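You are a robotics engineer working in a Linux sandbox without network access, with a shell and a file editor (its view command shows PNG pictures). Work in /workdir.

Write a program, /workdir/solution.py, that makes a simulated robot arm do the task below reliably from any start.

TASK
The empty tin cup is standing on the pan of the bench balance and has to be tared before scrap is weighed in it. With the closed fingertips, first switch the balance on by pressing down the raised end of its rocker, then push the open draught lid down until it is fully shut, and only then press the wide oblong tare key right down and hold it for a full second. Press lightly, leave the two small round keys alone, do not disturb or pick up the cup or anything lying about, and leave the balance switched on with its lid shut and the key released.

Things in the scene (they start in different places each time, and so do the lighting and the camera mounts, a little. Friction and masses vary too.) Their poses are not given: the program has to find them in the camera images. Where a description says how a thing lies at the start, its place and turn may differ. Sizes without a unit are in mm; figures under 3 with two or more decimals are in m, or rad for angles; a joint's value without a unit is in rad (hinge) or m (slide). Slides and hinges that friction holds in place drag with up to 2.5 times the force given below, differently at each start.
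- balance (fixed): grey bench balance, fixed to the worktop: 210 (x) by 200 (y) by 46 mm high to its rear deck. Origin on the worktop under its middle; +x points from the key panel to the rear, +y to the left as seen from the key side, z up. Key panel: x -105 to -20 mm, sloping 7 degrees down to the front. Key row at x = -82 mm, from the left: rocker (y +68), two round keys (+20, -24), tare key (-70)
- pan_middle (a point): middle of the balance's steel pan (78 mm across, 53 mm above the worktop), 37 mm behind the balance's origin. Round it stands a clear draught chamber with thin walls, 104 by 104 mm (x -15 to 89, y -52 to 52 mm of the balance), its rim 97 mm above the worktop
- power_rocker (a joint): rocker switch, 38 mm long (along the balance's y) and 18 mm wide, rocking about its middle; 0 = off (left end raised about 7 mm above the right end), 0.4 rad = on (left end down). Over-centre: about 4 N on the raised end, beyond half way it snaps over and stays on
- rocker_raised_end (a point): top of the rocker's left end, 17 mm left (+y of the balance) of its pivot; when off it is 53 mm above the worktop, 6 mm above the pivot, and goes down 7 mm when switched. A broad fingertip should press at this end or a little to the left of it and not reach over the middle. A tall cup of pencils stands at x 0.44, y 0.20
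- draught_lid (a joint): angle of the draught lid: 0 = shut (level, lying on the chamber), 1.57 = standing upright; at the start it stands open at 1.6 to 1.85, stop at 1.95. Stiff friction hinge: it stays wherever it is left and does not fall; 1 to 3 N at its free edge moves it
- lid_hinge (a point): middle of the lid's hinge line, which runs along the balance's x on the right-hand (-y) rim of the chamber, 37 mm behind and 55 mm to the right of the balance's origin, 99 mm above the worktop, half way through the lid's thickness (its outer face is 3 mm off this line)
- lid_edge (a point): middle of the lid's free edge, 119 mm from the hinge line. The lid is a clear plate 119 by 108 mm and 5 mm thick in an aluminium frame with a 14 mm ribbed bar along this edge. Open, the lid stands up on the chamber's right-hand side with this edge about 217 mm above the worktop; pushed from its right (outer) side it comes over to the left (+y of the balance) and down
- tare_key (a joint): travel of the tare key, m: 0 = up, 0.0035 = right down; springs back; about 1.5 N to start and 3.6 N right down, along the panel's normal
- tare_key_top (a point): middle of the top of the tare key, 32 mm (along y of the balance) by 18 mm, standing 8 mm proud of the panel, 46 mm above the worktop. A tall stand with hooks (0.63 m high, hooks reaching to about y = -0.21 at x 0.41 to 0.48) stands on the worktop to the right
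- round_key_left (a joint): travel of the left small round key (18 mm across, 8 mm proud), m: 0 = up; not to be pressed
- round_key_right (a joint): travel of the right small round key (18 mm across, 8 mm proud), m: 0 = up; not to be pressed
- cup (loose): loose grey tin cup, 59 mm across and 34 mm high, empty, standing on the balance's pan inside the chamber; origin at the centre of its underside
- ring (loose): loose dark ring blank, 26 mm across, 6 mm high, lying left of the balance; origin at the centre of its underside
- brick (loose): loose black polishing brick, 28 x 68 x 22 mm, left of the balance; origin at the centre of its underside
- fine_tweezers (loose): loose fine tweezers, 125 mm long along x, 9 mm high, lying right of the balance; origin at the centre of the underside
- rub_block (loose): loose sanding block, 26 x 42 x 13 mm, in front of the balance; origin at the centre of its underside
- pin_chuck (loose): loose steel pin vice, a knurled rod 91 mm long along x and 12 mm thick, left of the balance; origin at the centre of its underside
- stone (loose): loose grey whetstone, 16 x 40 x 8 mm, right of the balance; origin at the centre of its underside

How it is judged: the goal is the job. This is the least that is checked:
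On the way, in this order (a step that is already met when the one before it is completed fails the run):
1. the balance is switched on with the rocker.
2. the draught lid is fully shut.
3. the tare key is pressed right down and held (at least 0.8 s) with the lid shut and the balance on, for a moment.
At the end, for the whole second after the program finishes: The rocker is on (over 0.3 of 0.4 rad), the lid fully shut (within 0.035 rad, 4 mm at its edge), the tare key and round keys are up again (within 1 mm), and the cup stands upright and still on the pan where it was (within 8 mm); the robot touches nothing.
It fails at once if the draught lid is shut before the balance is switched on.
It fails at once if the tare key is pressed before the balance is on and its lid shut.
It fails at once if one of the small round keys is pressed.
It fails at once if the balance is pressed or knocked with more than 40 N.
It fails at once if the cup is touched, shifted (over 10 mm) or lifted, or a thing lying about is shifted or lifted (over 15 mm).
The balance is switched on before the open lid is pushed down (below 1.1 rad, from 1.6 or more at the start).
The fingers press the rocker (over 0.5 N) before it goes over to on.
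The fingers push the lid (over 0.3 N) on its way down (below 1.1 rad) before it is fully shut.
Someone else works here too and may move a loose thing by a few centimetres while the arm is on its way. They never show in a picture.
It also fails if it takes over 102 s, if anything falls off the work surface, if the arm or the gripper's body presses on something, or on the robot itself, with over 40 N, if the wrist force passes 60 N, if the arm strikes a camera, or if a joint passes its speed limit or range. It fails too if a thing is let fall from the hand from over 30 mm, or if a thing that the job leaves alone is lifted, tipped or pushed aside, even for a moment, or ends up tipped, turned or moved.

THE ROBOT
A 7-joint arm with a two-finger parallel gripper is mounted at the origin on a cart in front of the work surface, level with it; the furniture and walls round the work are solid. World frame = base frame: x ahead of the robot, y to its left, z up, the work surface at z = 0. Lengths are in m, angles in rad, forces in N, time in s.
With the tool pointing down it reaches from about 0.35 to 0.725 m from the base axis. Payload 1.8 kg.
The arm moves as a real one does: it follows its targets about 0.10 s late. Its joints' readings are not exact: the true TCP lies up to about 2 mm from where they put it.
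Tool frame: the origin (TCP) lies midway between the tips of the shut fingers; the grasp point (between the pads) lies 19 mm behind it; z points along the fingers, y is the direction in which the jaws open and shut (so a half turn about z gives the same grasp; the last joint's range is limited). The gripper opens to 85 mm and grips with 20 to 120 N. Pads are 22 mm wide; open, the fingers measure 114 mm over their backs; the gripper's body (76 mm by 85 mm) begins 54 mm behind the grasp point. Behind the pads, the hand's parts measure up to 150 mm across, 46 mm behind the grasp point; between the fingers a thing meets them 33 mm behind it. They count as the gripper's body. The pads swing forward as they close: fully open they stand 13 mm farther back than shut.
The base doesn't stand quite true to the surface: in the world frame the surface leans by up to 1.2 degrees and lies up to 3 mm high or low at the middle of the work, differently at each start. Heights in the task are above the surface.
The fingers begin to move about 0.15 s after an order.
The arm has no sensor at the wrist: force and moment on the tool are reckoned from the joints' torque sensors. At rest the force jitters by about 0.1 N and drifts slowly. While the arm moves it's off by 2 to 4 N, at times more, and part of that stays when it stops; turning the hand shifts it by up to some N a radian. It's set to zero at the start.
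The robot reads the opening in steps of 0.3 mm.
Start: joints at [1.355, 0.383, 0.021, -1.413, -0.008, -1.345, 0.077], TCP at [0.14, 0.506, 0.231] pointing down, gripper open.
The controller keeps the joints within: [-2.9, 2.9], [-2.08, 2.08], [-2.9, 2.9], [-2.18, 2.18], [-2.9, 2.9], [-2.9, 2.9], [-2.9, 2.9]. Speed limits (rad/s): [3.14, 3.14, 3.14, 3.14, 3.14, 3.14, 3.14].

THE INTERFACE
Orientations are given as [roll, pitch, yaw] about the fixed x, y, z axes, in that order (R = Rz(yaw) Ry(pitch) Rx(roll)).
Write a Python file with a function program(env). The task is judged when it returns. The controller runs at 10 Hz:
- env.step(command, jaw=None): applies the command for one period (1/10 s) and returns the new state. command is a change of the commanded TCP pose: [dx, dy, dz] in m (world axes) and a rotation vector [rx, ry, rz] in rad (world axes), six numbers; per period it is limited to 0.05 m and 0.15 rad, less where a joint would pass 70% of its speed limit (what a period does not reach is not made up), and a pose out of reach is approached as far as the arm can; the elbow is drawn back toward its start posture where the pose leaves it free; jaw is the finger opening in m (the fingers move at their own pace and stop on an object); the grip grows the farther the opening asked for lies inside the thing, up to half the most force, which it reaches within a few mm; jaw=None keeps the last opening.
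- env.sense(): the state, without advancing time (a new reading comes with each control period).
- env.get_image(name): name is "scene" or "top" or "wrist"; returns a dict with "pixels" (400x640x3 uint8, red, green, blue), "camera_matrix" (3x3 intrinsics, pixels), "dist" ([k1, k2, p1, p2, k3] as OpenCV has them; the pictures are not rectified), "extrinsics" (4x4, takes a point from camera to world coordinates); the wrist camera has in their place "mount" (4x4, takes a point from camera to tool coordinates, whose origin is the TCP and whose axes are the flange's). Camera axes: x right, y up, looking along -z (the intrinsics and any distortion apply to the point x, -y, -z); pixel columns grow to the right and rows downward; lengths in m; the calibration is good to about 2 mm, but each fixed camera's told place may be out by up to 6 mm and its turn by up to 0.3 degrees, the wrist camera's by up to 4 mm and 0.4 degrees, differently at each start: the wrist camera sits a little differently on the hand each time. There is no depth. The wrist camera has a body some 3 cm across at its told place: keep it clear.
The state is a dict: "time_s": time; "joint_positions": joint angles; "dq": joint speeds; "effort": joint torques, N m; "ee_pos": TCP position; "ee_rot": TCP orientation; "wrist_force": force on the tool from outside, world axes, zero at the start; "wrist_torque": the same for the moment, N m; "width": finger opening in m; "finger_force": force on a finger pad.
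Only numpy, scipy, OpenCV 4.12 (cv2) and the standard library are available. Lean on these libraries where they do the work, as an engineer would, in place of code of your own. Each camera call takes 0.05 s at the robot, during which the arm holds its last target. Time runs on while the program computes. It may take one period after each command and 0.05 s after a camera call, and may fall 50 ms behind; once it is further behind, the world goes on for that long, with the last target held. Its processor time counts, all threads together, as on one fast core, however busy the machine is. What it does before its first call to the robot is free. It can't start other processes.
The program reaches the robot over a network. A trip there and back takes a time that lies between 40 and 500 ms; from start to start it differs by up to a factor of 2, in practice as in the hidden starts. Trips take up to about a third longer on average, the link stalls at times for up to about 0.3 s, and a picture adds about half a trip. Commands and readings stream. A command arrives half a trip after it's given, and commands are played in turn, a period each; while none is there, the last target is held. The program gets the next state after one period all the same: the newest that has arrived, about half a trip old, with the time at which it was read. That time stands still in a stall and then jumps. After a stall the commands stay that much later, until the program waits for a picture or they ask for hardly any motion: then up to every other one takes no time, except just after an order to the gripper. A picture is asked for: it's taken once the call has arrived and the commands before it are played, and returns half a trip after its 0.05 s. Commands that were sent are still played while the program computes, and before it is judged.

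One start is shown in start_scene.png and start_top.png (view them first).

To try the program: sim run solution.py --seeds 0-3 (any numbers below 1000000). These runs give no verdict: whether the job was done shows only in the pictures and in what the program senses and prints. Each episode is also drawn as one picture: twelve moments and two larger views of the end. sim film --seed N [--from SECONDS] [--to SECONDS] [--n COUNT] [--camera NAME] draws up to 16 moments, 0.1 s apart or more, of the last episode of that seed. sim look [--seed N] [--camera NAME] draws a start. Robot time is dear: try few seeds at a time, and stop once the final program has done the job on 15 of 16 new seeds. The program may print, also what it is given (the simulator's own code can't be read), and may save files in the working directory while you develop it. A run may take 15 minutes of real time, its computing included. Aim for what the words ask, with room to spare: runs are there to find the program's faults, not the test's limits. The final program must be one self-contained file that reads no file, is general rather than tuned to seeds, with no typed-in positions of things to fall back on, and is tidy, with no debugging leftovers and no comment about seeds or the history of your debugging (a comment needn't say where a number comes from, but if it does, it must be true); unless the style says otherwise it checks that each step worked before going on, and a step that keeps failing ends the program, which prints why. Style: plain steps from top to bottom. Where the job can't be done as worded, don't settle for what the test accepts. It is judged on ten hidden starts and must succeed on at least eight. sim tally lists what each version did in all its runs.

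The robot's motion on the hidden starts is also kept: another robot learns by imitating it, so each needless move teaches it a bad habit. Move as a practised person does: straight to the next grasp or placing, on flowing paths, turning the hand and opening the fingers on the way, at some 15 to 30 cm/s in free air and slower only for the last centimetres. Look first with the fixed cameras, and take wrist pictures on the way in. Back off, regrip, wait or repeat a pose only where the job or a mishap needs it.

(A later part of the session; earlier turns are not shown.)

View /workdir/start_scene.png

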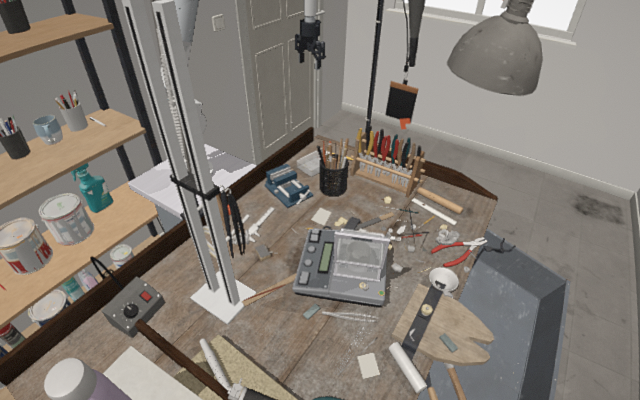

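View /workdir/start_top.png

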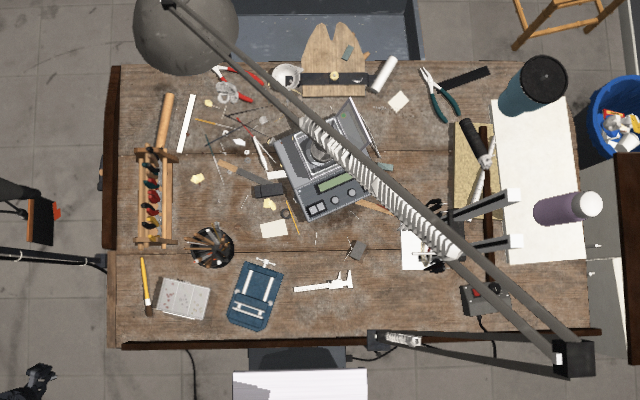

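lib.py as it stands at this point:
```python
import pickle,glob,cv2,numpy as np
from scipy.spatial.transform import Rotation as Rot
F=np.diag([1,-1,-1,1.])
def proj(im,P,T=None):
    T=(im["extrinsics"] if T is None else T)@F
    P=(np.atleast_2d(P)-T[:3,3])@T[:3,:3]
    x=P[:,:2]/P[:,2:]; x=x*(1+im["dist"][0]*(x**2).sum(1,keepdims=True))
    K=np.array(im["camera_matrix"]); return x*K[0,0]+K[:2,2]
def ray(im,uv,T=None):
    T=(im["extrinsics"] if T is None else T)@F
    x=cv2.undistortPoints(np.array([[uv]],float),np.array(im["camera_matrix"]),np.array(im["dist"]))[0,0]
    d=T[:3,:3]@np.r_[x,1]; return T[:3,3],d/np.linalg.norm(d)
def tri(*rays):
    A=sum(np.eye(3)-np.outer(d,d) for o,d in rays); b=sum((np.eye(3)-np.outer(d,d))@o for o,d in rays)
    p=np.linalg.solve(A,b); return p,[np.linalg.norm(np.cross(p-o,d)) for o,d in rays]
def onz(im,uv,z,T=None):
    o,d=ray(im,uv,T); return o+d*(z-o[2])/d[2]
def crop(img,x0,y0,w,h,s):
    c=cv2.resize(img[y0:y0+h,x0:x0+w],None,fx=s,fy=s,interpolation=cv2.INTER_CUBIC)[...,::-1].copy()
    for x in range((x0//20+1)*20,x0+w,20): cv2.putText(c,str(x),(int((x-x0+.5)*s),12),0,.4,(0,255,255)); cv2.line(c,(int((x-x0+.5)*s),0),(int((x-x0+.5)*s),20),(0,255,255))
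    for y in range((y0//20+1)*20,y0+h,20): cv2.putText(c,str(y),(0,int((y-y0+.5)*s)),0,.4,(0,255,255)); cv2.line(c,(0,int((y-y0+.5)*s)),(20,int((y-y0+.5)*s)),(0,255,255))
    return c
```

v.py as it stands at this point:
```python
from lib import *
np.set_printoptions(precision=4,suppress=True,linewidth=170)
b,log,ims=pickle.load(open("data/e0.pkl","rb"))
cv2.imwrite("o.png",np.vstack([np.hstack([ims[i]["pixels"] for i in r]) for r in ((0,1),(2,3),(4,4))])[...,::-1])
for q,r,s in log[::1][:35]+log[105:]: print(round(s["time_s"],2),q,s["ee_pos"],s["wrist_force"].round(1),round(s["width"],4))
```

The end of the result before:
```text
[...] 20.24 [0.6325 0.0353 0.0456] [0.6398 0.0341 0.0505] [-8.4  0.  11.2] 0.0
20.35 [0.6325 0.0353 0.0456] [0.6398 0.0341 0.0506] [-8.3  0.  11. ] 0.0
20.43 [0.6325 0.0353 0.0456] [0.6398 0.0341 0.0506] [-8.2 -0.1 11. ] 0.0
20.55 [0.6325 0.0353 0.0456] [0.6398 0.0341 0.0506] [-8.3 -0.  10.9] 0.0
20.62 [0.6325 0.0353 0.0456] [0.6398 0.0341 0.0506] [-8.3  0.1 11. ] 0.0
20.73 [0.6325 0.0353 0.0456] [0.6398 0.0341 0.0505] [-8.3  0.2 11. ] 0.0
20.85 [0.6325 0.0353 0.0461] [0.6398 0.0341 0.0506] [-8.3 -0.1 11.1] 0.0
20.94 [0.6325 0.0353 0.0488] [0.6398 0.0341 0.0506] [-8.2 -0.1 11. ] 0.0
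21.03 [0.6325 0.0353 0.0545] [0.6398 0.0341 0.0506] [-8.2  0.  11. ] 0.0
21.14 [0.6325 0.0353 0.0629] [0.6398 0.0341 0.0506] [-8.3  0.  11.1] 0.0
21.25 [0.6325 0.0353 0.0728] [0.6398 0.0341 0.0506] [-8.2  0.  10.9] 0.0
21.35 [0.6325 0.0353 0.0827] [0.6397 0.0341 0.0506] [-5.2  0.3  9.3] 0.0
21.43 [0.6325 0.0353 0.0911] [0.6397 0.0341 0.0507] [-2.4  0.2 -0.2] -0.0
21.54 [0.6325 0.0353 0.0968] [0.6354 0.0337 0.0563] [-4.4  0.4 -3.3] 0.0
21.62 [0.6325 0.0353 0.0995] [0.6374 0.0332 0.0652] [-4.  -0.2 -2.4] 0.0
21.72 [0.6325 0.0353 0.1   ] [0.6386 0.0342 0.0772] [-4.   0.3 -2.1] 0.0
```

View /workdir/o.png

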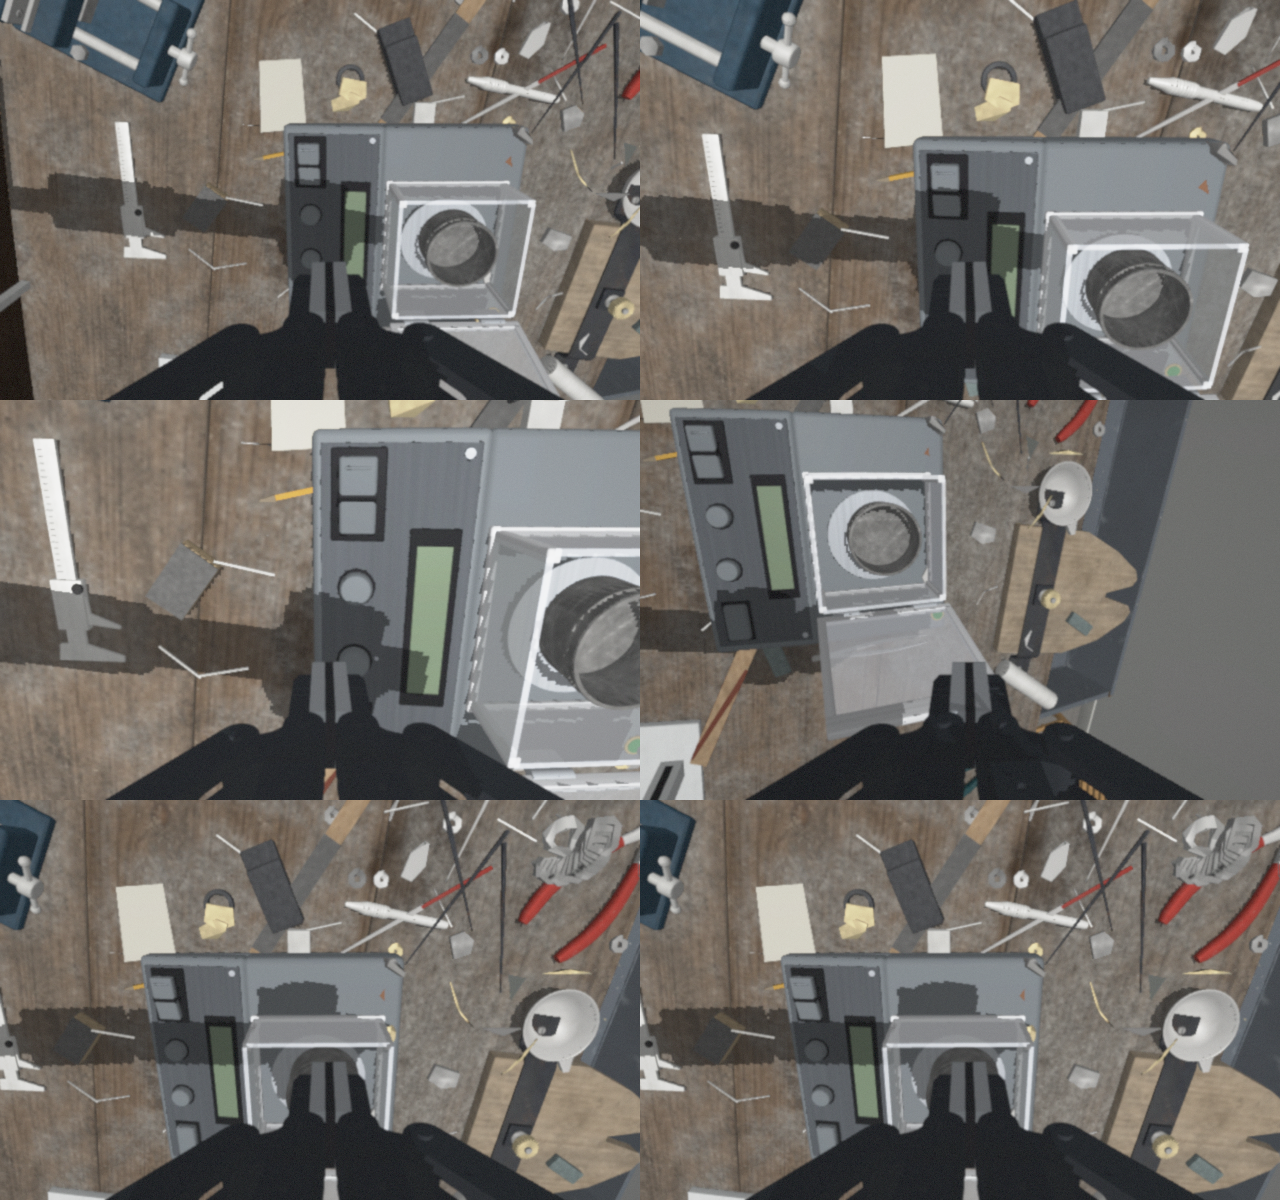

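```bash
cd /workdir; cat > v.py <<'E'
from lib import *
from scipy.optimize import least_squares
np.set_printoptions(precision=4,suppress=True,linewidth=170)
b,log,ims=pickle.load(open("data/e0.pkl","rb"))
Q=np.array([s["joint_positions"] for _,_,s in log]);P=np.array([s["ee_pos"] for _,_,s in log]);R=Rot.from_euler("xyz",[s["ee_rot"] for _,_,s in log])
print(Q[[0,30,60,85,100,140]])
def fk(q,L,sg):
    r=Rot.identity(len(q));p=np.zeros((len(q),3))
    for i,a in enumerate("zyzyzyz"):
        r=r*Rot.from_euler(a,sg[i]*q[:,i])
        if i%2==0: p=p+r.apply([L[4+i//2],0,L[i//2]])
    return p,r
import itertools
for s3,s5,s7 in itertools.product((1,-1),repeat=3):
    sg=[1,1,s3,-1,s5,-1,s7]
    o=least_squares(lambda L:(fk(Q,L,sg)[0]-P).ravel(),[.3,.4,.4,.3,0,0,0,0]); d=(fk(Q,o.x,sg)[1].inv()*R)
    print(sg,o.x,np.abs(o.fun).max(),d.as_rotvec()[0],(d*d[0].inv()).magnitude().max())
d=pickle.load(open(sorted(glob.glob("data/g*.pkl"))[0],"rb"));S,T=d["scene"],d["top"]
print([onz(T,uv,.63) for uv in[(511,187),(511,200),(523,187),(511,233),(511,245)]],[onz(S,uv,.005) for uv in[(233,300),(214,287)]])
print("hooks",[onz(T,uv,.257) for uv in[(414,250),(436,200),(430,263),(402,222)]])
print("spring",tri(ray(S,(178,110)),ray(T,(405,333))))
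cv2.imwrite("o.png",crop(ims[2]["pixels"],290,10,230,320,4))
cv2.imwrite("w.png",np.hstack([crop(ims[3]["pixels"],0,0,400,400,2.5),crop(T["pixels"],370,150,200,200,5)]))
E
python3 v.py
```

View /workdir/o.png

View /workdir/w.png

View /workdir/pics/film_22_0.png

```text
[[ 1.358   0.3833  0.0257 -1.4173  0.004  -1.3421  0.0727]
 [ 0.1786  0.4251 -0.1687 -1.3671  0.0772 -1.343  -1.7164]
 [ 0.0744  0.4471 -0.1123 -1.5433  0.0565 -1.1484 -1.5415]
 [-0.1381  0.4409  0.0591 -1.2576  0.0711 -1.093  -1.8323]
 [ 0.0032  0.5663  0.0817 -1.1458 -0.0294 -1.2995 -1.6465]
 [ 0.0695  0.7594  0.0713 -1.2785 -0.0526 -1.0922 -1.5741]]
[1, 1, 1, -1, 1, -1, 1] [ 0.1863  0.4507  0.3776  0.2494 -0.006   0.0087  0.0347  0.0343] 0.043382157197806054 [ 0.     -0.      3.1412] 1.2457983829131236e-15
[1, 1, 1, -1, 1, -1, -1] [ 0.2235  0.497   0.3548  0.3876 -0.0208 -0.0108 -0.0127 -0.0355] 0.03642553405553252 [-0.      0.     -2.9965] 3.120907978494662
[1, 1, 1, -1, -1, -1, 1] [ 0.0607  0.4341  0.3656  0.1376  0.0384 -0.0172  0.0236  0.0352] 0.042008087759083435 [-0.0009 -0.0121 -3.1401] 0.17612697157417073
[1, 1, 1, -1, -1, -1, -1] [ 0.0647  0.4802  0.3356  0.2449  0.0362 -0.0406 -0.0218 -0.034 ] 0.04777320420107134 [ 0.     -0.0116 -2.9947] 3.1357825513201982
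[1, 1, -1, -1, 1, -1, 1] [-0.2558  0.4836  0.2315 -0.1114  0.1931 -0.0577  0.063   0.0338] 0.1313766449199808 [0.0025 0.0296 3.0933] 0.5543033891310718
[1, 1, -1, -1, 1, -1, -1] [-0.2473  0.5244  0.2021 -0.0088  0.1949 -0.0807  0.0221 -0.0296] 0.13527545359885484 [-0.0003 -0.0293 -3.0442] 3.1192567646456832
[1, 1, -1, -1, -1, -1, 1] [ 0.0819  0.5634  0.1955  0.2109  0.2316 -0.0861  0.181   0.0282] 0.11079398947217192 [0.003  0.0416 3.095 ] 0.5737410700593091
[1, 1, -1, -1, -1, -1, -1] [ 0.1078  0.6059  0.178   0.3268  0.217  -0.105   0.1397 -0.0333] 0.09578820698580813 [ 0.     -0.0411 -3.0422] 3.113061554257846
[array([ 0.4711, -0.2967,  0.63  ]), array([ 0.4523, -0.2956,  0.63  ]), array([ 0.471 , -0.3146,  0.63  ]), array([ 0.405 , -0.2929,  0.63  ]), array([ 0.388 , -0.2919,  0.63  ])] [array([ 0.477 , -0.3014,  0.005 ]), array([ 0.4148, -0.3025,  0.005 ])]
hooks [array([ 0.4033, -0.2325,  0.257 ]), array([ 0.5047, -0.2817,  0.257 ]), array([ 0.3766, -0.2644,  0.257 ]), array([ 0.4603, -0.2098,  0.257 ])]
spring (array([ 0.2488, -0.1862,  0.367 ]), [np.float64(0.0018314645420490767), np.float64(0.0018314645420491262)])
```

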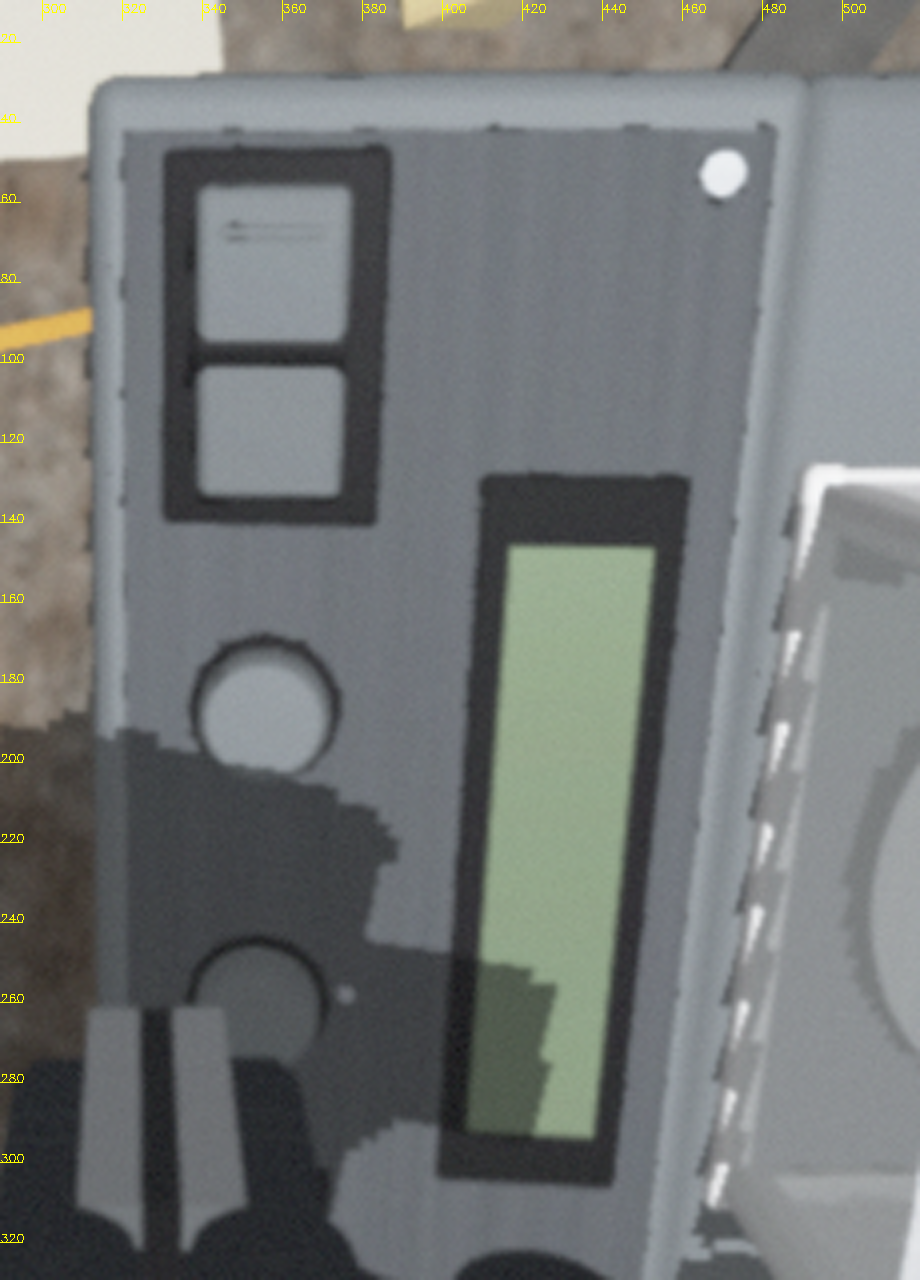

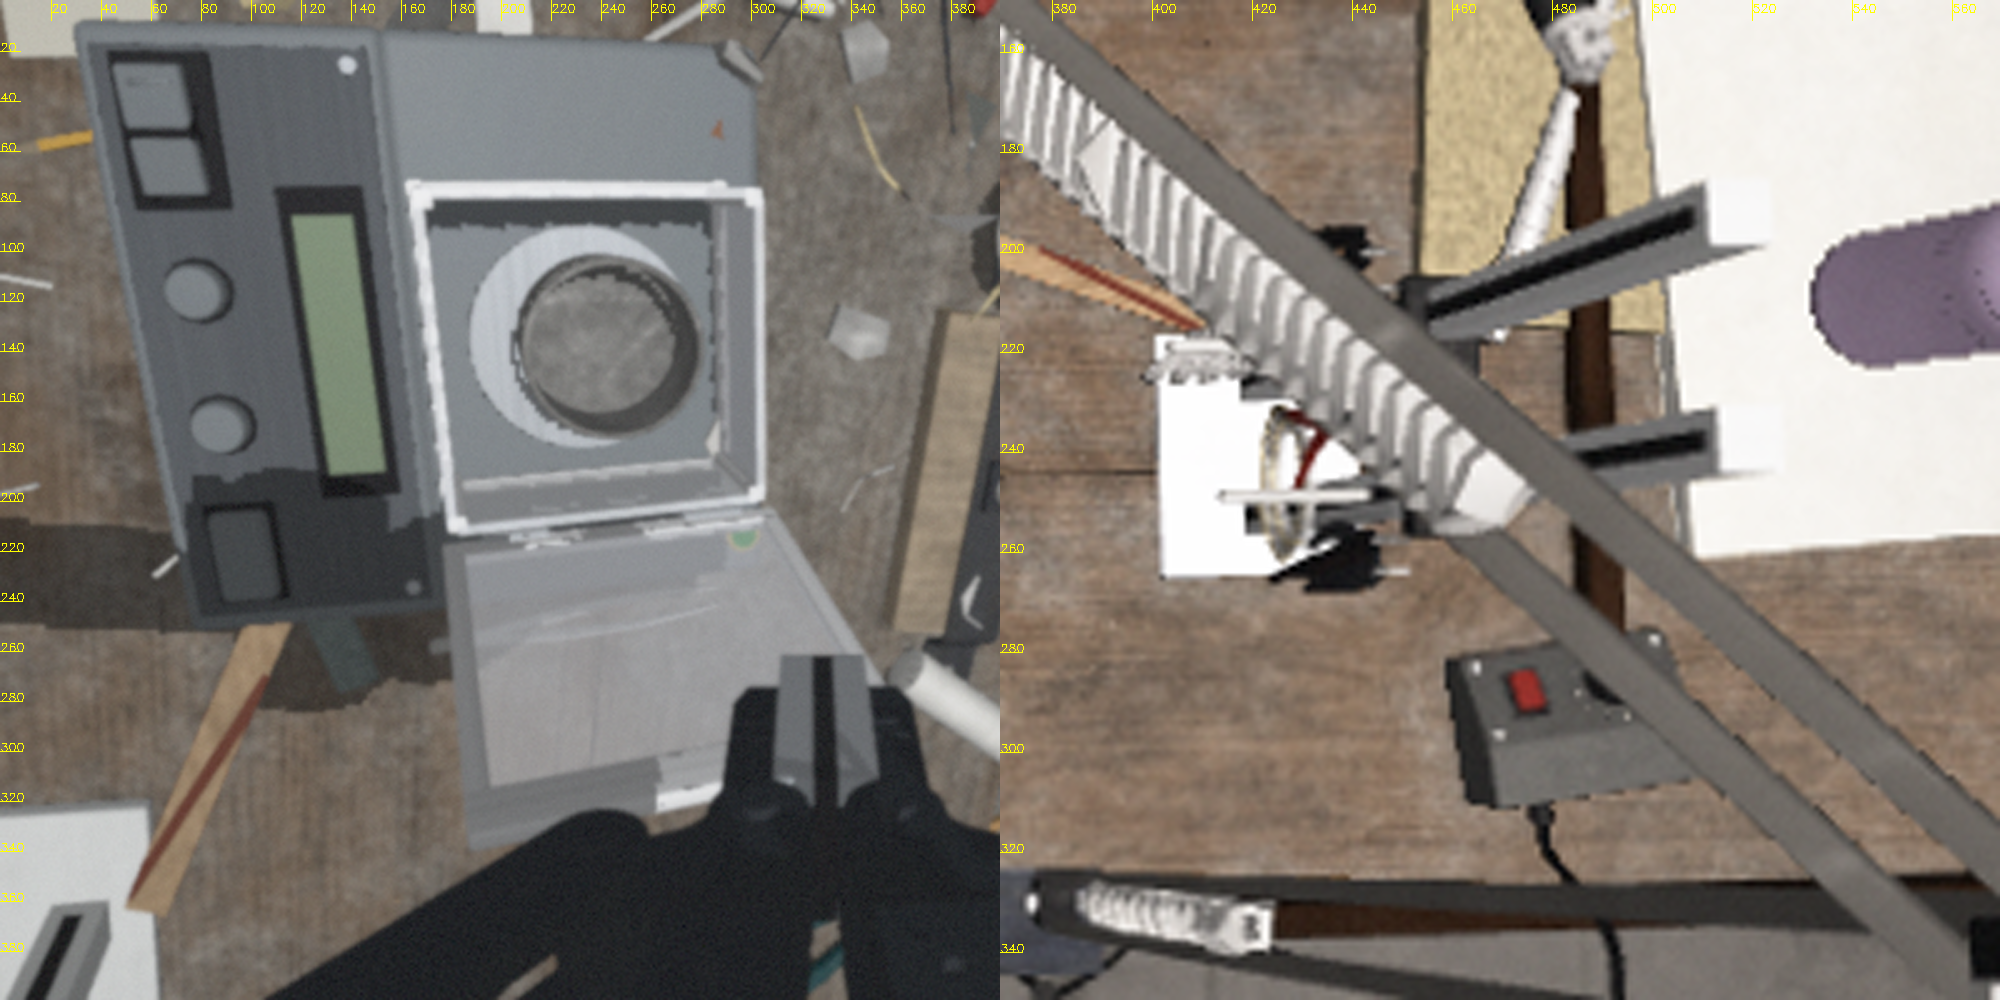

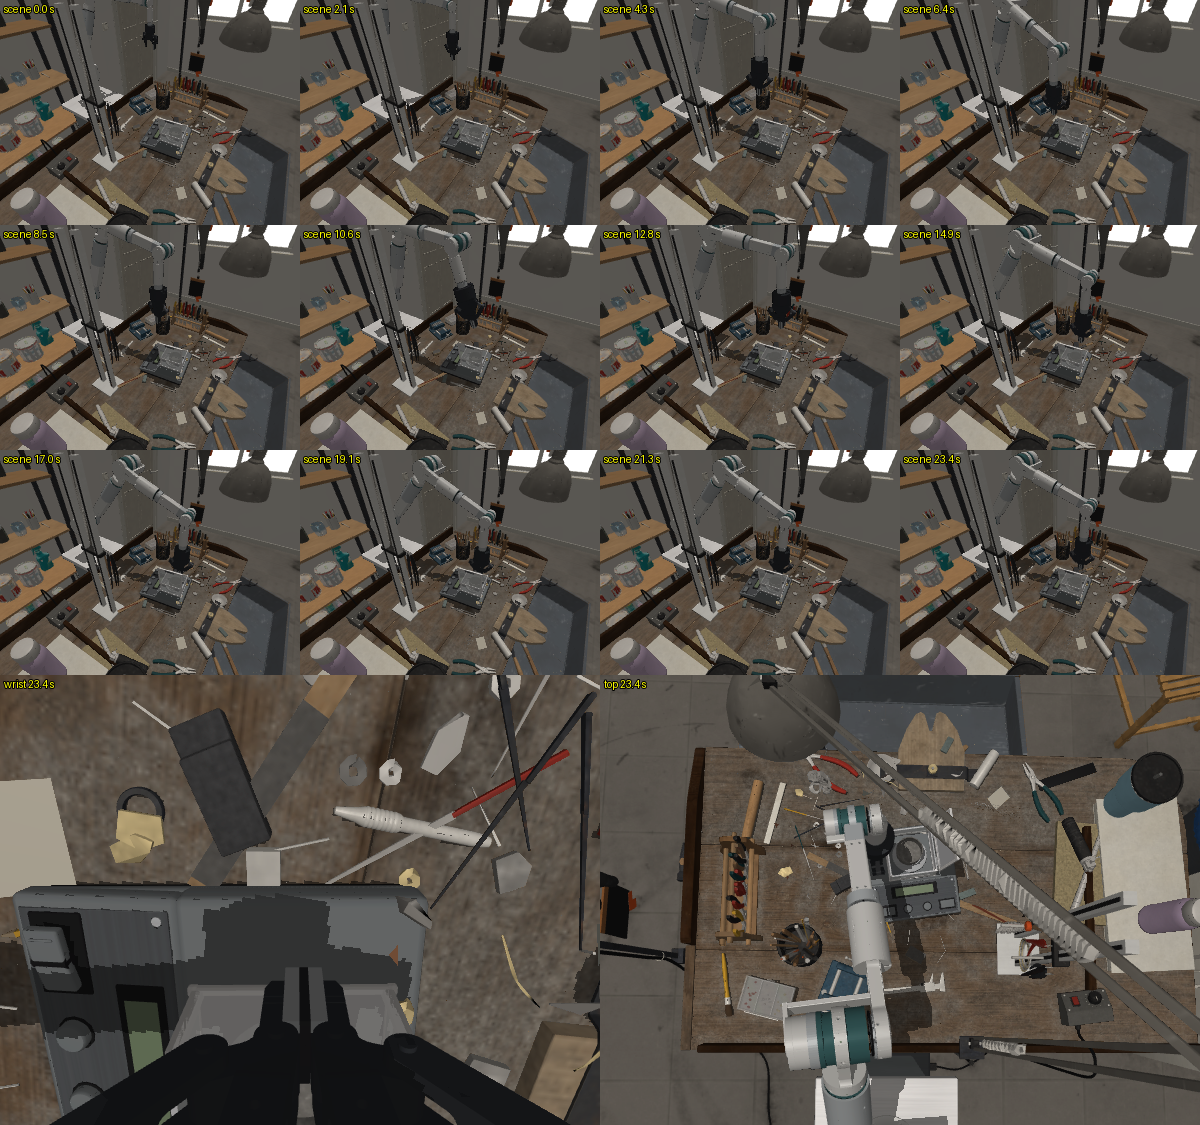

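```bash
cd /workdir; cat > v.py <<'E'
from lib import *
from scipy.optimize import least_squares
np.set_printoptions(precision=4,suppress=True,linewidth=170)
b,log,ims=pickle.load(open("data/e0.pkl","rb"))
Q=np.array([s["joint_positions"] for _,_,s in log]);P=np.array([s["ee_pos"] for _,_,s in log])
sg=[1,1,1,-1,1,-1,1]
def fk(q,L):
    L=L.reshape(8,3);r=Rot.identity(len(q));p=np.zeros((len(q),3))+L[7]
    for i,a in enumerate("zyzyzyz"):
        r=r*Rot.from_euler(a,sg[i]*q[:,i]); p=p+r.apply(L[i])
    return p
o=least_squares(lambda L:np.r_[(fk(Q,L)-P).ravel(),1e-5*L],np.zeros(24)); print(o.x.reshape(8,3),np.abs(o.fun).max())
def cam(im):
    s=im["state"];T=np.eye(4);T[:3,:3]=Rot.from_euler("xyz",s["ee_rot"]).as_matrix();T[:3,3]=s["ee_pos"];return T@im["mount"]
# rectify on the panel plane
B=Rot.from_euler("z",b[3],degrees=True); out=[]
for im in (ims[2],ims[3],ims[0]):
    X,Y=np.meshgrid(np.arange(-.12,.0,.00025),np.arange(.11,-.11,-.00025))
    Z=.038+.0047+(X+.082)*np.tan(np.radians(7))
    uv=proj(im,B.apply(np.c_[X.ravel(),Y.ravel(),Z.ravel()])+[b[1],b[2],0],cam(im)).reshape(*X.shape,2).astype(np.float32)
    out.append(cv2.remap(im["pixels"],uv,None,cv2.INTER_CUBIC))
cv2.imwrite("o.png",cv2.convertScaleAbs(np.hstack(out)[...,::-1],alpha=1.4))
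E
python3 v.py
```

View /workdir/o.png

```text
[[-0.      0.0304  0.1068]
 [ 0.      0.0304  0.2206]
 [-0.     -0.0288  0.2206]
 [-0.     -0.0288  0.1833]
 [ 0.     -0.0199  0.1833]
 [-0.     -0.0199  0.1545]
 [ 0.     -0.      0.1545]
 [ 0.     -0.      0.1068]] 2.206200012918783e-06
```

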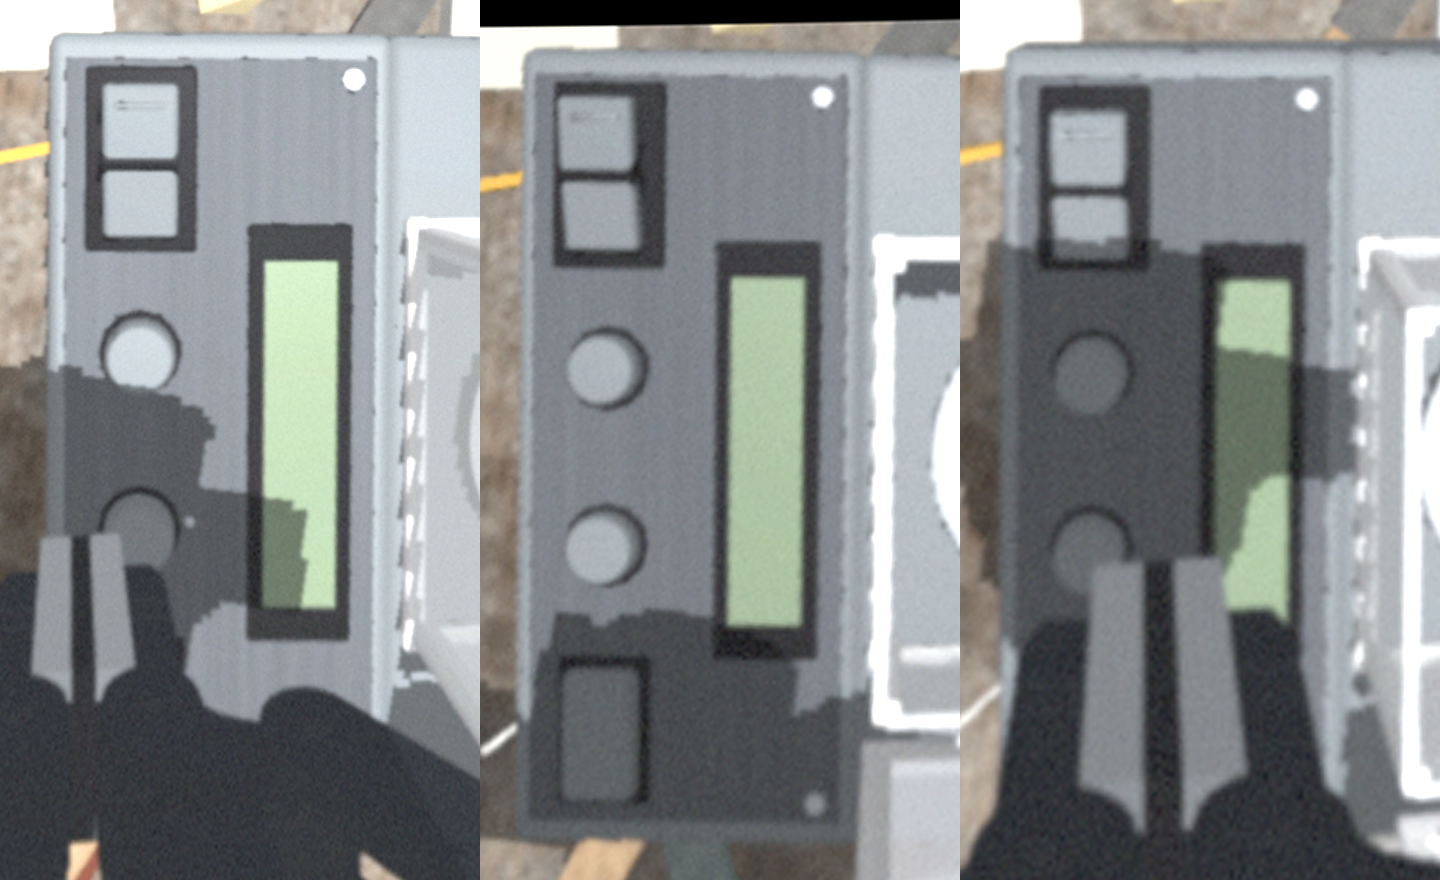

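```bash
cd /workdir; cat > solution.py <<'E'
"""Tare the bench balance: switch it on, shut its draught lid, hold the tare key.

The key panel is found in the top picture and measured in one wrist picture on
the way in. Each push is made with the shut fingertips and checked by touch.
"Balance frame" is the task's: x to the rear, y to the left, z up, in metres.
"""
import cv2
import numpy as np
from scipy.interpolate import CubicSpline
from scipy.ndimage import gaussian_filter1d, map_coordinates
from scipy.optimize import least_squares
from scipy.spatial.transform import Rotation, Slerp

# The balance, in the balance frame.
SLOPE = np.radians(7)
PANEL_NORMAL = np.array([-np.sin(SLOPE), 0, np.cos(SLOPE)])
ROCKER_END = np.array([-0.082, 0.085, 0.053])
TARE_TOP = np.array([-0.082, -0.070, 0.046])
HINGE_Y, HINGE_Z, LID_FACE = -0.055, 0.099, 0.003
# Outlines on the key panel: middle x, middle y, half length in x, half length in y.
ROCKER_BEZEL = (-0.082, 0.068, 0.014, 0.023)
DISPLAY_BEZEL = (-0.0425, 0.0, 0.013, 0.052)
DISPLAY_GLASS = (-0.0425, 0.0, 0.0094, 0.044)
ROUND_KEYS_Y = (0.020, -0.024)

# The robot.
PERIOD = 0.1
TIP_HALF = np.array([0.011, 0.007])  # the shut fingertips, along tool x and y
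HAND_LENGTH = 0.31                   # from the wrist joint to the TCP
STIFFNESS = 4000.0                   # N/m, with the fingertips pressing down
CRUISE, ACCELERATION = 0.28, 0.6

# Where and how to push.
LOOK_FROM = np.array([-0.115, 0.075, 0.230])
LID_PUSH_X, LID_PUSH_RADIUS = 0.025, 0.097
TOUCH_FORCE = 1.8
TRIES = 2


class StepFailed(Exception):
    """A step did not work; the message says why."""


# ---------------------------------------------------------------- seeing

class Balance:
    """The balance's pose in the world."""

    def __init__(self, origin, rotation):
        self.origin, self.rotation = np.array(origin, float), rotation

    def world(self, points):
        return self.rotation.apply(points) + self.origin


class View:
    """One picture with its calibration."""

    def __init__(self, image, camera_to_world):
        self.green = image["pixels"][..., 1].astype(np.float32)
        self.matrix, self.dist = np.array(image["camera_matrix"]), np.array(image["dist"])
        self.from_world = np.diag([1, -1, -1, 1]) @ np.linalg.inv(camera_to_world)

    def project(self, points):
        local = points.reshape(-1, 3) @ self.from_world[:3, :3].T + self.from_world[:3, 3]
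        pixels, _ = cv2.projectPoints(local, np.zeros(3), np.zeros(3), self.matrix, self.dist)
        return pixels.reshape(*points.shape[:-1], 2)

    def log_brightness(self, pixels):
        """Logarithmic, so that an edge is as strong in shadow as in the light."""
        return np.log(20 + map_coordinates(self.green, [pixels[..., 1], pixels[..., 0]],
                                           order=1, mode="nearest"))


def on_panel(x, y):
    return np.stack([x, y, 0.038 + (x + 0.082) * np.tan(SLOPE)], axis=-1)


def local_contrast(log_image):
    return np.tanh(5 * (cv2.GaussianBlur(log_image, (0, 0), 0.8)
                        - cv2.GaussianBlur(log_image, (0, 0), 3)))


def draw_panel(cell):
    """A sketch of the key panel from above, and the (x, y) of its first pixel."""
    x, y = np.meshgrid(np.arange(-0.103, -0.020, cell), np.arange(-0.096, 0.097, cell),
                       indexing="ij")
    grey = np.full(x.shape, 120, np.float32)
    for (mid_x, mid_y, half_x, half_y), shade in [
            (DISPLAY_BEZEL, 70), (DISPLAY_GLASS, 230),
            (ROCKER_BEZEL, 70), ((*ROCKER_BEZEL[:2], 0.009, 0.019), 180),
            ((*TARE_TOP[:2], 0.012, 0.019), 80), ((*TARE_TOP[:2], 0.009, 0.016), 190)]:
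        grey[(abs(x - mid_x) < half_x) & (abs(y - mid_y) < half_y)] = shade
    for key_y in ROUND_KEYS_Y:
        radius = np.hypot(x - TARE_TOP[0], y - key_y)
        grey[radius < 0.012] = 80
        grey[radius < 0.009] = 190
    return local_contrast(np.log(grey)), np.array([x[0, 0], y[0, 0]])


def search_panel(view, middle, half_span, yaws):
    """Match the sketch against a square of the picture, redrawn from above at key height."""
    cell = 0.002
    sketch, sketch_corner = draw_panel(cell)
    axis = np.arange(-half_span, half_span + cell / 2, cell)
    x, y = np.meshgrid(middle[0] + axis, middle[1] + axis, indexing="ij")
    plan = local_contrast(view.log_brightness(
        view.project(np.stack([x, y, np.full_like(x, 0.043)], axis=-1))))
    centre = (len(axis) - 1) / 2
    matches = []
    for yaw in yaws:
        turn = cv2.getRotationMatrix2D((centre, centre), -np.degrees(yaw), 1)
        scores = cv2.matchTemplate(cv2.warpAffine(plan, turn, plan.shape), sketch,
                                   cv2.TM_CCOEFF_NORMED)
        _, score, _, (column, row) = cv2.minMaxLoc(scores)
        matches.append((score, yaw, row, column))
    score, yaw, row, column = max(matches)
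    if score < 0.4:
        raise StepFailed(f"the key panel is not to be seen (best match {score:.2f})")
    rotation = Rotation.from_euler("z", yaw)
    offset = rotation.apply([*(axis[[row, column]] - sketch_corner), 0])
    return Balance(offset + [middle[0], middle[1], 0], rotation)


def panel_edges():
    """Points on the panel's outlines, and at each the direction from dark to light."""
    points, lighter = [], []
    for (*middle, half_x, half_y), sign in [(ROCKER_BEZEL, 1), (DISPLAY_BEZEL, 1),
                                            (DISPLAY_GLASS, -1)]:
        half = np.array([half_x, half_y])
        for outward in np.array([[1, 0], [-1, 0], [0, 1], [0, -1]]):
            along = abs(outward[::-1])
            for share in np.linspace(-0.8, 0.8, 12):
                points.append(middle + half * (outward + share * along))
                lighter.append(sign * outward)
    return np.array(points), np.array(lighter)


def fit_panel(view, guess):
    """Refine place, height and yaw by laying the panel's outlines on the picture's edges."""
    points, lighter = panel_edges()
    model = on_panel(*points.T)
    rows = np.arange(len(points))

    def pose(change):
        return Balance(guess.origin + change[:3],
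                       Rotation.from_euler("z", change[3]) * guess.rotation)

    change = np.zeros(4)
    for span in (0.003, 0.002, 0.0015):
        across = points[:, None] + np.linspace(-span, span, 61)[:, None] * lighter[:, None]
        lines = on_panel(across[..., 0], across[..., 1])
        pixels = view.project(pose(change).world(lines.reshape(-1, 3))).reshape(across.shape)
        spacing = span / 30
        rise = gaussian_filter1d(view.log_brightness(pixels), 0.0004 / spacing, order=1,
                                 mode="nearest") / spacing
        best = rise.argmax(axis=1)
        seen = (rise[rows, best] > 100) & (best > 0) & (best < 60)
        edges = pixels[rows, best]
        normals = pixels[:, -1] - pixels[:, 0]
        normals /= np.linalg.norm(normals, axis=1, keepdims=True)

        def misses(change):
            return ((view.project(pose(change).world(model)) - edges) * normals).sum(axis=1)[seen]

        if seen.mean() < 0.5:
            raise StepFailed("too few of the key panel's edges show in the wrist picture")
        change = least_squares(misses, change, loss="soft_l1", f_scale=0.3, x_scale=0.001).x
    if np.median(abs(misses(change))) > 0.6 or abs(change[2]) > 0.015:
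        raise StepFailed("the key panel's outlines do not fit the wrist picture")
    return pose(change)


def find_from_above(env):
    image = env.get_image("top")
    arm_reach_middle = (0.55, 0.0)
    return search_panel(View(image, image["extrinsics"]), arm_reach_middle, 0.3,
                        np.radians(np.arange(-75, 76, 3)))


def measure_from_wrist(arm, rough):
    arm.move([rough.world(LOOK_FROM)], [hand_rotation(rough)])
    view = arm.wrist_view()
    yaws = rough.rotation.as_rotvec()[2] + np.radians(np.arange(-4, 5))
    return fit_panel(view, search_panel(view, rough.origin, 0.13, yaws))


# ---------------------------------------------------------------- moving

class Arm:
    """Streams poses to the controller and keeps the newest state."""

    def __init__(self, env):
        self.env = env
        self.state = env.sense()
        self.jaw_order = 0.0  # goes out with the first command
        self.adopt_reading()

    def adopt_reading(self):
        """At rest, take the measured pose as the commanded one."""
        self.position = np.array(self.state["ee_pos"])
        self.rotation = Rotation.from_euler("xyz", self.state["ee_rot"])

    def step(self, position, rotation):
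        command = np.r_[position - self.position, (rotation * self.rotation.inv()).as_rotvec()]
        self.state = self.env.step(command, self.jaw_order)
        self.position, self.rotation, self.jaw_order = position, rotation, None

    def move(self, points, rotations, speeds=CRUISE):
        """Flow through the points, easing into the last; speeds are limits at the points."""
        points = np.vstack([self.position, points])
        knots = np.r_[0, np.cumsum(np.linalg.norm(np.diff(points, axis=0), axis=1))]
        path = CubicSpline(knots, points, bc_type="natural")
        turn = Slerp(knots, Rotation.concatenate([self.rotation, *rotations]))

        along = np.linspace(0, knots[-1], 600)
        length = np.r_[0, np.cumsum(np.linalg.norm(np.diff(path(along), axis=0), axis=1))]
        bend = np.linalg.norm(path(along, 2), axis=1) + 1e-6
        speed = np.min([np.interp(along, knots[1:], np.broadcast_to(speeds, len(knots) - 1)),
                        np.sqrt(ACCELERATION / bend),
                        0.008 + (length[-1] - length) / 0.18], axis=0)
        speed[0] = 0.01
        gain = 2 * ACCELERATION * abs(length[:, None] - length)
        speed = np.sqrt((speed ** 2 + gain).min(axis=1))

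        times = np.r_[0, np.cumsum(2 * np.diff(length) / (speed[1:] + speed[:-1]))]
        ticks = np.linspace(0, times[-1], int(np.ceil(times[-1] / PERIOD)) + 1)[1:]
        for place in np.interp(ticks, times, along):
            self.step(path(place), turn(place))

    def wrist_view(self):
        self.step(self.position, self.rotation)  # the arm runs one period behind
        image = self.env.get_image("wrist")
        self.state = self.env.sense()
        self.adopt_reading()
        tool = np.eye(4)
        tool[:3, :3], tool[:3, 3] = self.rotation.as_matrix(), self.position
        return View(image, tool @ image["mount"])


class Push:
    """A slow straight push from where the arm is sent, with its measured depth and force."""

    def __init__(self, arm, direction):
        self.arm, self.direction, self.start = arm, direction, arm.position
        self.sent = 0.0
        self.deadline = arm.state["time_s"] + 10
        self.run_up = []
        self.read()

    def read(self):
        """The force counts from its level in the run-up, as motion shifts its zero."""
        self.depth = (self.arm.state["ee_pos"] - self.start) @ self.direction
        reading = -self.arm.state["wrist_force"] @ self.direction
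        if self.depth < 0.001 or not self.run_up:
            self.run_up.append(reading)
        self.zero = np.median(self.run_up[-5:])
        self.force = reading - self.zero

    def advance(self, speed, limit=np.inf):
        if self.arm.state["time_s"] > self.deadline:
            raise StepFailed("a push did not come to an end")
        self.sent = min(self.sent + speed * PERIOD, limit)
        self.arm.step(self.start + self.sent * self.direction, self.arm.rotation)
        self.read()

    def lean_on(self, speed, force):
        """Stay just so far ahead of the measured depth as gives this force on a hard stop."""
        self.advance(speed, self.depth + force / STIFFNESS)

    def feel_for(self, name, speed, reach):
        """Advance until something is touched; return its depth."""
        while self.force < TOUCH_FORCE:
            if self.depth > reach:
                raise StepFailed(f"the {name} was not felt where it was seen")
            self.advance(speed)
        return self.depth


def side_lean(balance, point):
    """Lean to the left (+) that keeps the hand off the hook stand and the pencil cup."""
    y = balance.world(point)[1]
    return np.clip((np.clip(y, -0.11, 0.04) - y) / HAND_LENGTH, -0.14, 0.35)


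def back_lean(balance, point):
    """Lean toward the robot that keeps a far point well within reach."""
    return np.clip((np.hypot(*balance.world(point)[:2]) - 0.65) / HAND_LENGTH, 0, 0.45)


def hand_rotation(balance, side=0.0, back=0.0):
    """Fingers down, the wrist camera toward the balance's left."""
    return balance.rotation * Rotation.from_euler("XYZX", [-side, -back, np.pi / 2, np.pi][:3]) \
        * Rotation.from_euler("x", np.pi) if False else \
        balance.rotation * Rotation.from_euler("XY", [-side, -back]) \
        * Rotation.from_euler("xyz", [np.pi, 0, np.pi / 2])


def tip_overhang(rotation, normal):
    """How far the fingertips' leading corner reaches past the TCP toward a surface."""
    return abs(rotation.inv().apply(normal)[:2]) @ TIP_HALF


# ---------------------------------------------------------------- the steps

def switch_on(arm, balance):
    """Press the rocker over, and correct the balance's height by where it was felt."""
    side = side_lean(balance, ROCKER_END)
    rotation = hand_rotation(balance, side)
    normal = balance.rotation.apply(PANEL_NORMAL)
    spot = balance.world(ROCKER_END + [-0.001, 0.004, 0])
    gap = 0.008
    arm.move([spot + 0.05 * normal, spot + gap * normal], [rotation] * 2)

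    push = Push(arm, -normal)
    touched = push.feel_for("rocker", 0.008, gap + 0.010)
    while push.depth < touched + 0.0045:
        if push.force > 12:
            raise StepFailed("the rocker did not go over")
        push.advance(0.008, touched + 0.007)
    balance.origin[2] += gap - touched
    return push.zero


def shut_lid(arm, balance, free_force):
    """Pass over the open lid, then sweep it round its hinge down on to the chamber."""
    behind_lid = [LID_PUSH_X, -0.120, 0.215]
    back = back_lean(balance, behind_lid)
    lift = balance.rotation.inv().apply(arm.position - balance.origin) + [0, 0, 0.03]
    over = [lift, [-0.045, 0.025, 0.188], [0.0, -0.052, 0.240], [0.014, -0.097, 0.239],
            behind_lid, [LID_PUSH_X, -0.103, 0.198]]
    points = list(balance.world(over))
    rotations = [arm.rotation] + [
        hand_rotation(balance, side_lean(balance, point), share * back)
        for point, share in zip(over[1:], (0.5, 0.9, 1, 1, 1))]
    speeds = [CRUISE] * 5 + [0.08]

    gap = 0.005
    for angle in np.linspace(np.pi / 2, gap / LID_PUSH_RADIUS, 9):
        along = np.array([0, np.cos(angle), np.sin(angle)])
        outward = np.array([0, -np.sin(angle), np.cos(angle)])
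        corner = [LID_PUSH_X, HINGE_Y, HINGE_Z] + LID_PUSH_RADIUS * along + LID_FACE * outward
        centre = corner - [0, TIP_HALF[0], 0]
        rotation = hand_rotation(balance, max(side_lean(balance, centre), 0), back)
        normal = balance.rotation.apply(outward)
        short = tip_overhang(rotation, normal) - TIP_HALF[0] * np.sin(angle)
        points.append(balance.world(centre) + short * normal)
        rotations.append(rotation)
        speeds.append(0.12)
    arm.move(points, rotations, speeds)

    push = Push(arm, np.array([0, 0, -1.0]))
    while push.force < 5:
        if push.depth > gap + 0.005:
            raise StepFailed("the lid was not under the fingertips")
        hinge_drag = np.clip(push.zero - free_force, 0, 10)
        push.advance(0.005, max(push.sent, push.depth + (hinge_drag + 10) / STIFFNESS))
    if push.depth < gap - 0.004:
        raise StepFailed("the lid stopped short of the chamber")


def tare(arm, balance):
    """Press the tare key down to its stop and keep it there for a second."""
    side = max(side_lean(balance, TARE_TOP), 0)
    rotation = hand_rotation(balance, side)
    normal = balance.rotation.apply(PANEL_NORMAL)
    # Leaning left, the fingertips press with their left edge: keep that well on the key.
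    spot = balance.world(TARE_TOP + [-0.001, -0.002 - 0.012 * side, 0])
    spot += tip_overhang(rotation, normal) * normal
    gap = 0.005
    lift = arm.position + balance.rotation.apply([-0.012, -0.008, 0.018])
    clear_of_lid = balance.world([-0.055, -0.035, 0.120])
    arm.move([lift, clear_of_lid, spot + 0.035 * normal, spot + gap * normal],
             [arm.rotation, Slerp([0, 1], Rotation.concatenate([arm.rotation, rotation]))(0.7),
              rotation, rotation])

    push = Push(arm, -normal)
    push.feel_for("tare key", 0.005, gap + 0.009)
    down_since = arm.state["time_s"]
    while arm.state["time_s"] < down_since + 1.0:
        push.lean_on(0.005, 9)
        if push.force < 5.5:
            down_since = arm.state["time_s"]
    if not 0 < push.depth - gap < 0.007:
        raise StepFailed("the fingertips did not stop at the tare key's depth")


def lift_off(arm):
    arm.move([arm.position + [0, 0, 0.06]], [arm.rotation])


def program(env):
    arm = Arm(env)
    try:
        balance = measure_from_wrist(arm, find_from_above(env))
        free_force = switch_on(arm, balance)
        shut_lid(arm, balance, free_force)
        tare(arm, balance)
        print("The balance is on, shut and tared.")
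    except StepFailed as reason:
        print("Stopped:", reason)
    lift_off(arm)
E
python3 - <<'E'
s=open('/workdir/solution.py').read()
a=s.index('    return balance.rotation * Rotation.from_euler("XYZX"'); b=s.index('def tip_overhang')
s=s[:a]+'''    return (balance.rotation * Rotation.from_euler("XY", [-side, -back])
            * Rotation.from_euler("xyz", [np.pi, 0, np.pi / 2]))


'''+s[b:]
open('/workdir/solution.py','w').write(s)
E
cat > hook.py <<'E'

import pickle as _p, time as _t
class _Env:
    def __init__(s,e): s.e=e; s.log=[]; s.ims=[]; s.tag=""
    def sense(s): return s.e.sense()
    def step(s,c,jaw=None):
        r=s.e.step(c,jaw); s.log.append((s.tag,np.array(c),r)); return r
    def get_image(s,n):
        im=s.e.get_image(n); s.ims.append((n,dict(im,state=s.e.sense()))); return im
_prog=program; _E=[]
_read=Push.read; _pushes={}
def _r(s):
    _read(s); _pushes.setdefault(id(s),(s,[]))[1].append((s.arm.state["time_s"],s.sent*1e3,s.depth*1e3,s.force,s.zero))
Push.read=_r
_fit=fit_panel; _B=[]
def fit_panel(v,g):
    b=_fit(v,g); _B.append(b); print("pose",b.origin.round(4),np.degrees(b.rotation.as_rotvec()).round(1)); return b
def program(env):
    e=_Env(env)
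    try: _prog(e)
    finally:
        if _B: print("z after",_B[-1].origin[2].round(4))
        for s,r in _pushes.values():
            r=np.array(r); print("push t %.1f-%.1f end depth %.1f peak %.1f zero %.1f"%(r[0,0],r[-1,0],r[-1,2],r[:,3].max(),r[-1,4]))
        n="data/r%d.pkl"%_t.time_ns(); print(n)
        _p.dump((e.log,e.ims,[np.array(r) for s,r in _pushes.values()],[(b.origin,b.rotation.as_rotvec()) for b in _B]),open(n,"wb"))
E
cat > v.py <<'E'
from lib import *
import solution as S,time
b,log,ims=pickle.load(open("data/e0.pkl","rb"))
for im in ims:
    s=im["state"];T=np.eye(4);T[:3,:3]=Rot.from_euler("xyz",s["ee_rot"]).as_matrix();T[:3,3]=s["ee_pos"]
    v=S.View(im,T@im["mount"]); t=time.process_time()
    try:
        g=S.search_panel(v,b[1:3],.13,np.radians(9+np.arange(-4,5))); f=S.fit_panel(v,g)
        print(g.origin,f.origin,np.degrees(f.rotation.as_rotvec()),time.process_time()-t)
    except S.StepFailed as e: print(e)
E
python3 v.py
```

```text
[ 0.61242655 -0.04894159  0.        ] [ 0.61100553 -0.05211403  0.0048874 ] [0.         0.         8.55943144] 0.08439448399999994
[ 0.6131116  -0.05282933  0.        ] [ 0.61117376 -0.0534721   0.00524635] [0.         0.         8.19165311] 0.07471208399999996
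[ 0.61407088 -0.04655022  0.        ] [ 0.61218937 -0.04675086  0.00478559] [0.         0.         8.82975825] 0.07198635799999997
[ 0.60877048 -0.05143958  0.        ] [ 0.60996141 -0.05187667  0.00616166] [0.        0.        8.4561345] 0.06737297000000009
[ 0.60939622 -0.05539033  0.        ] [ 0.60996993 -0.05268701  0.00728528] [0.         0.         8.57563937] 0.07017571300000003
```

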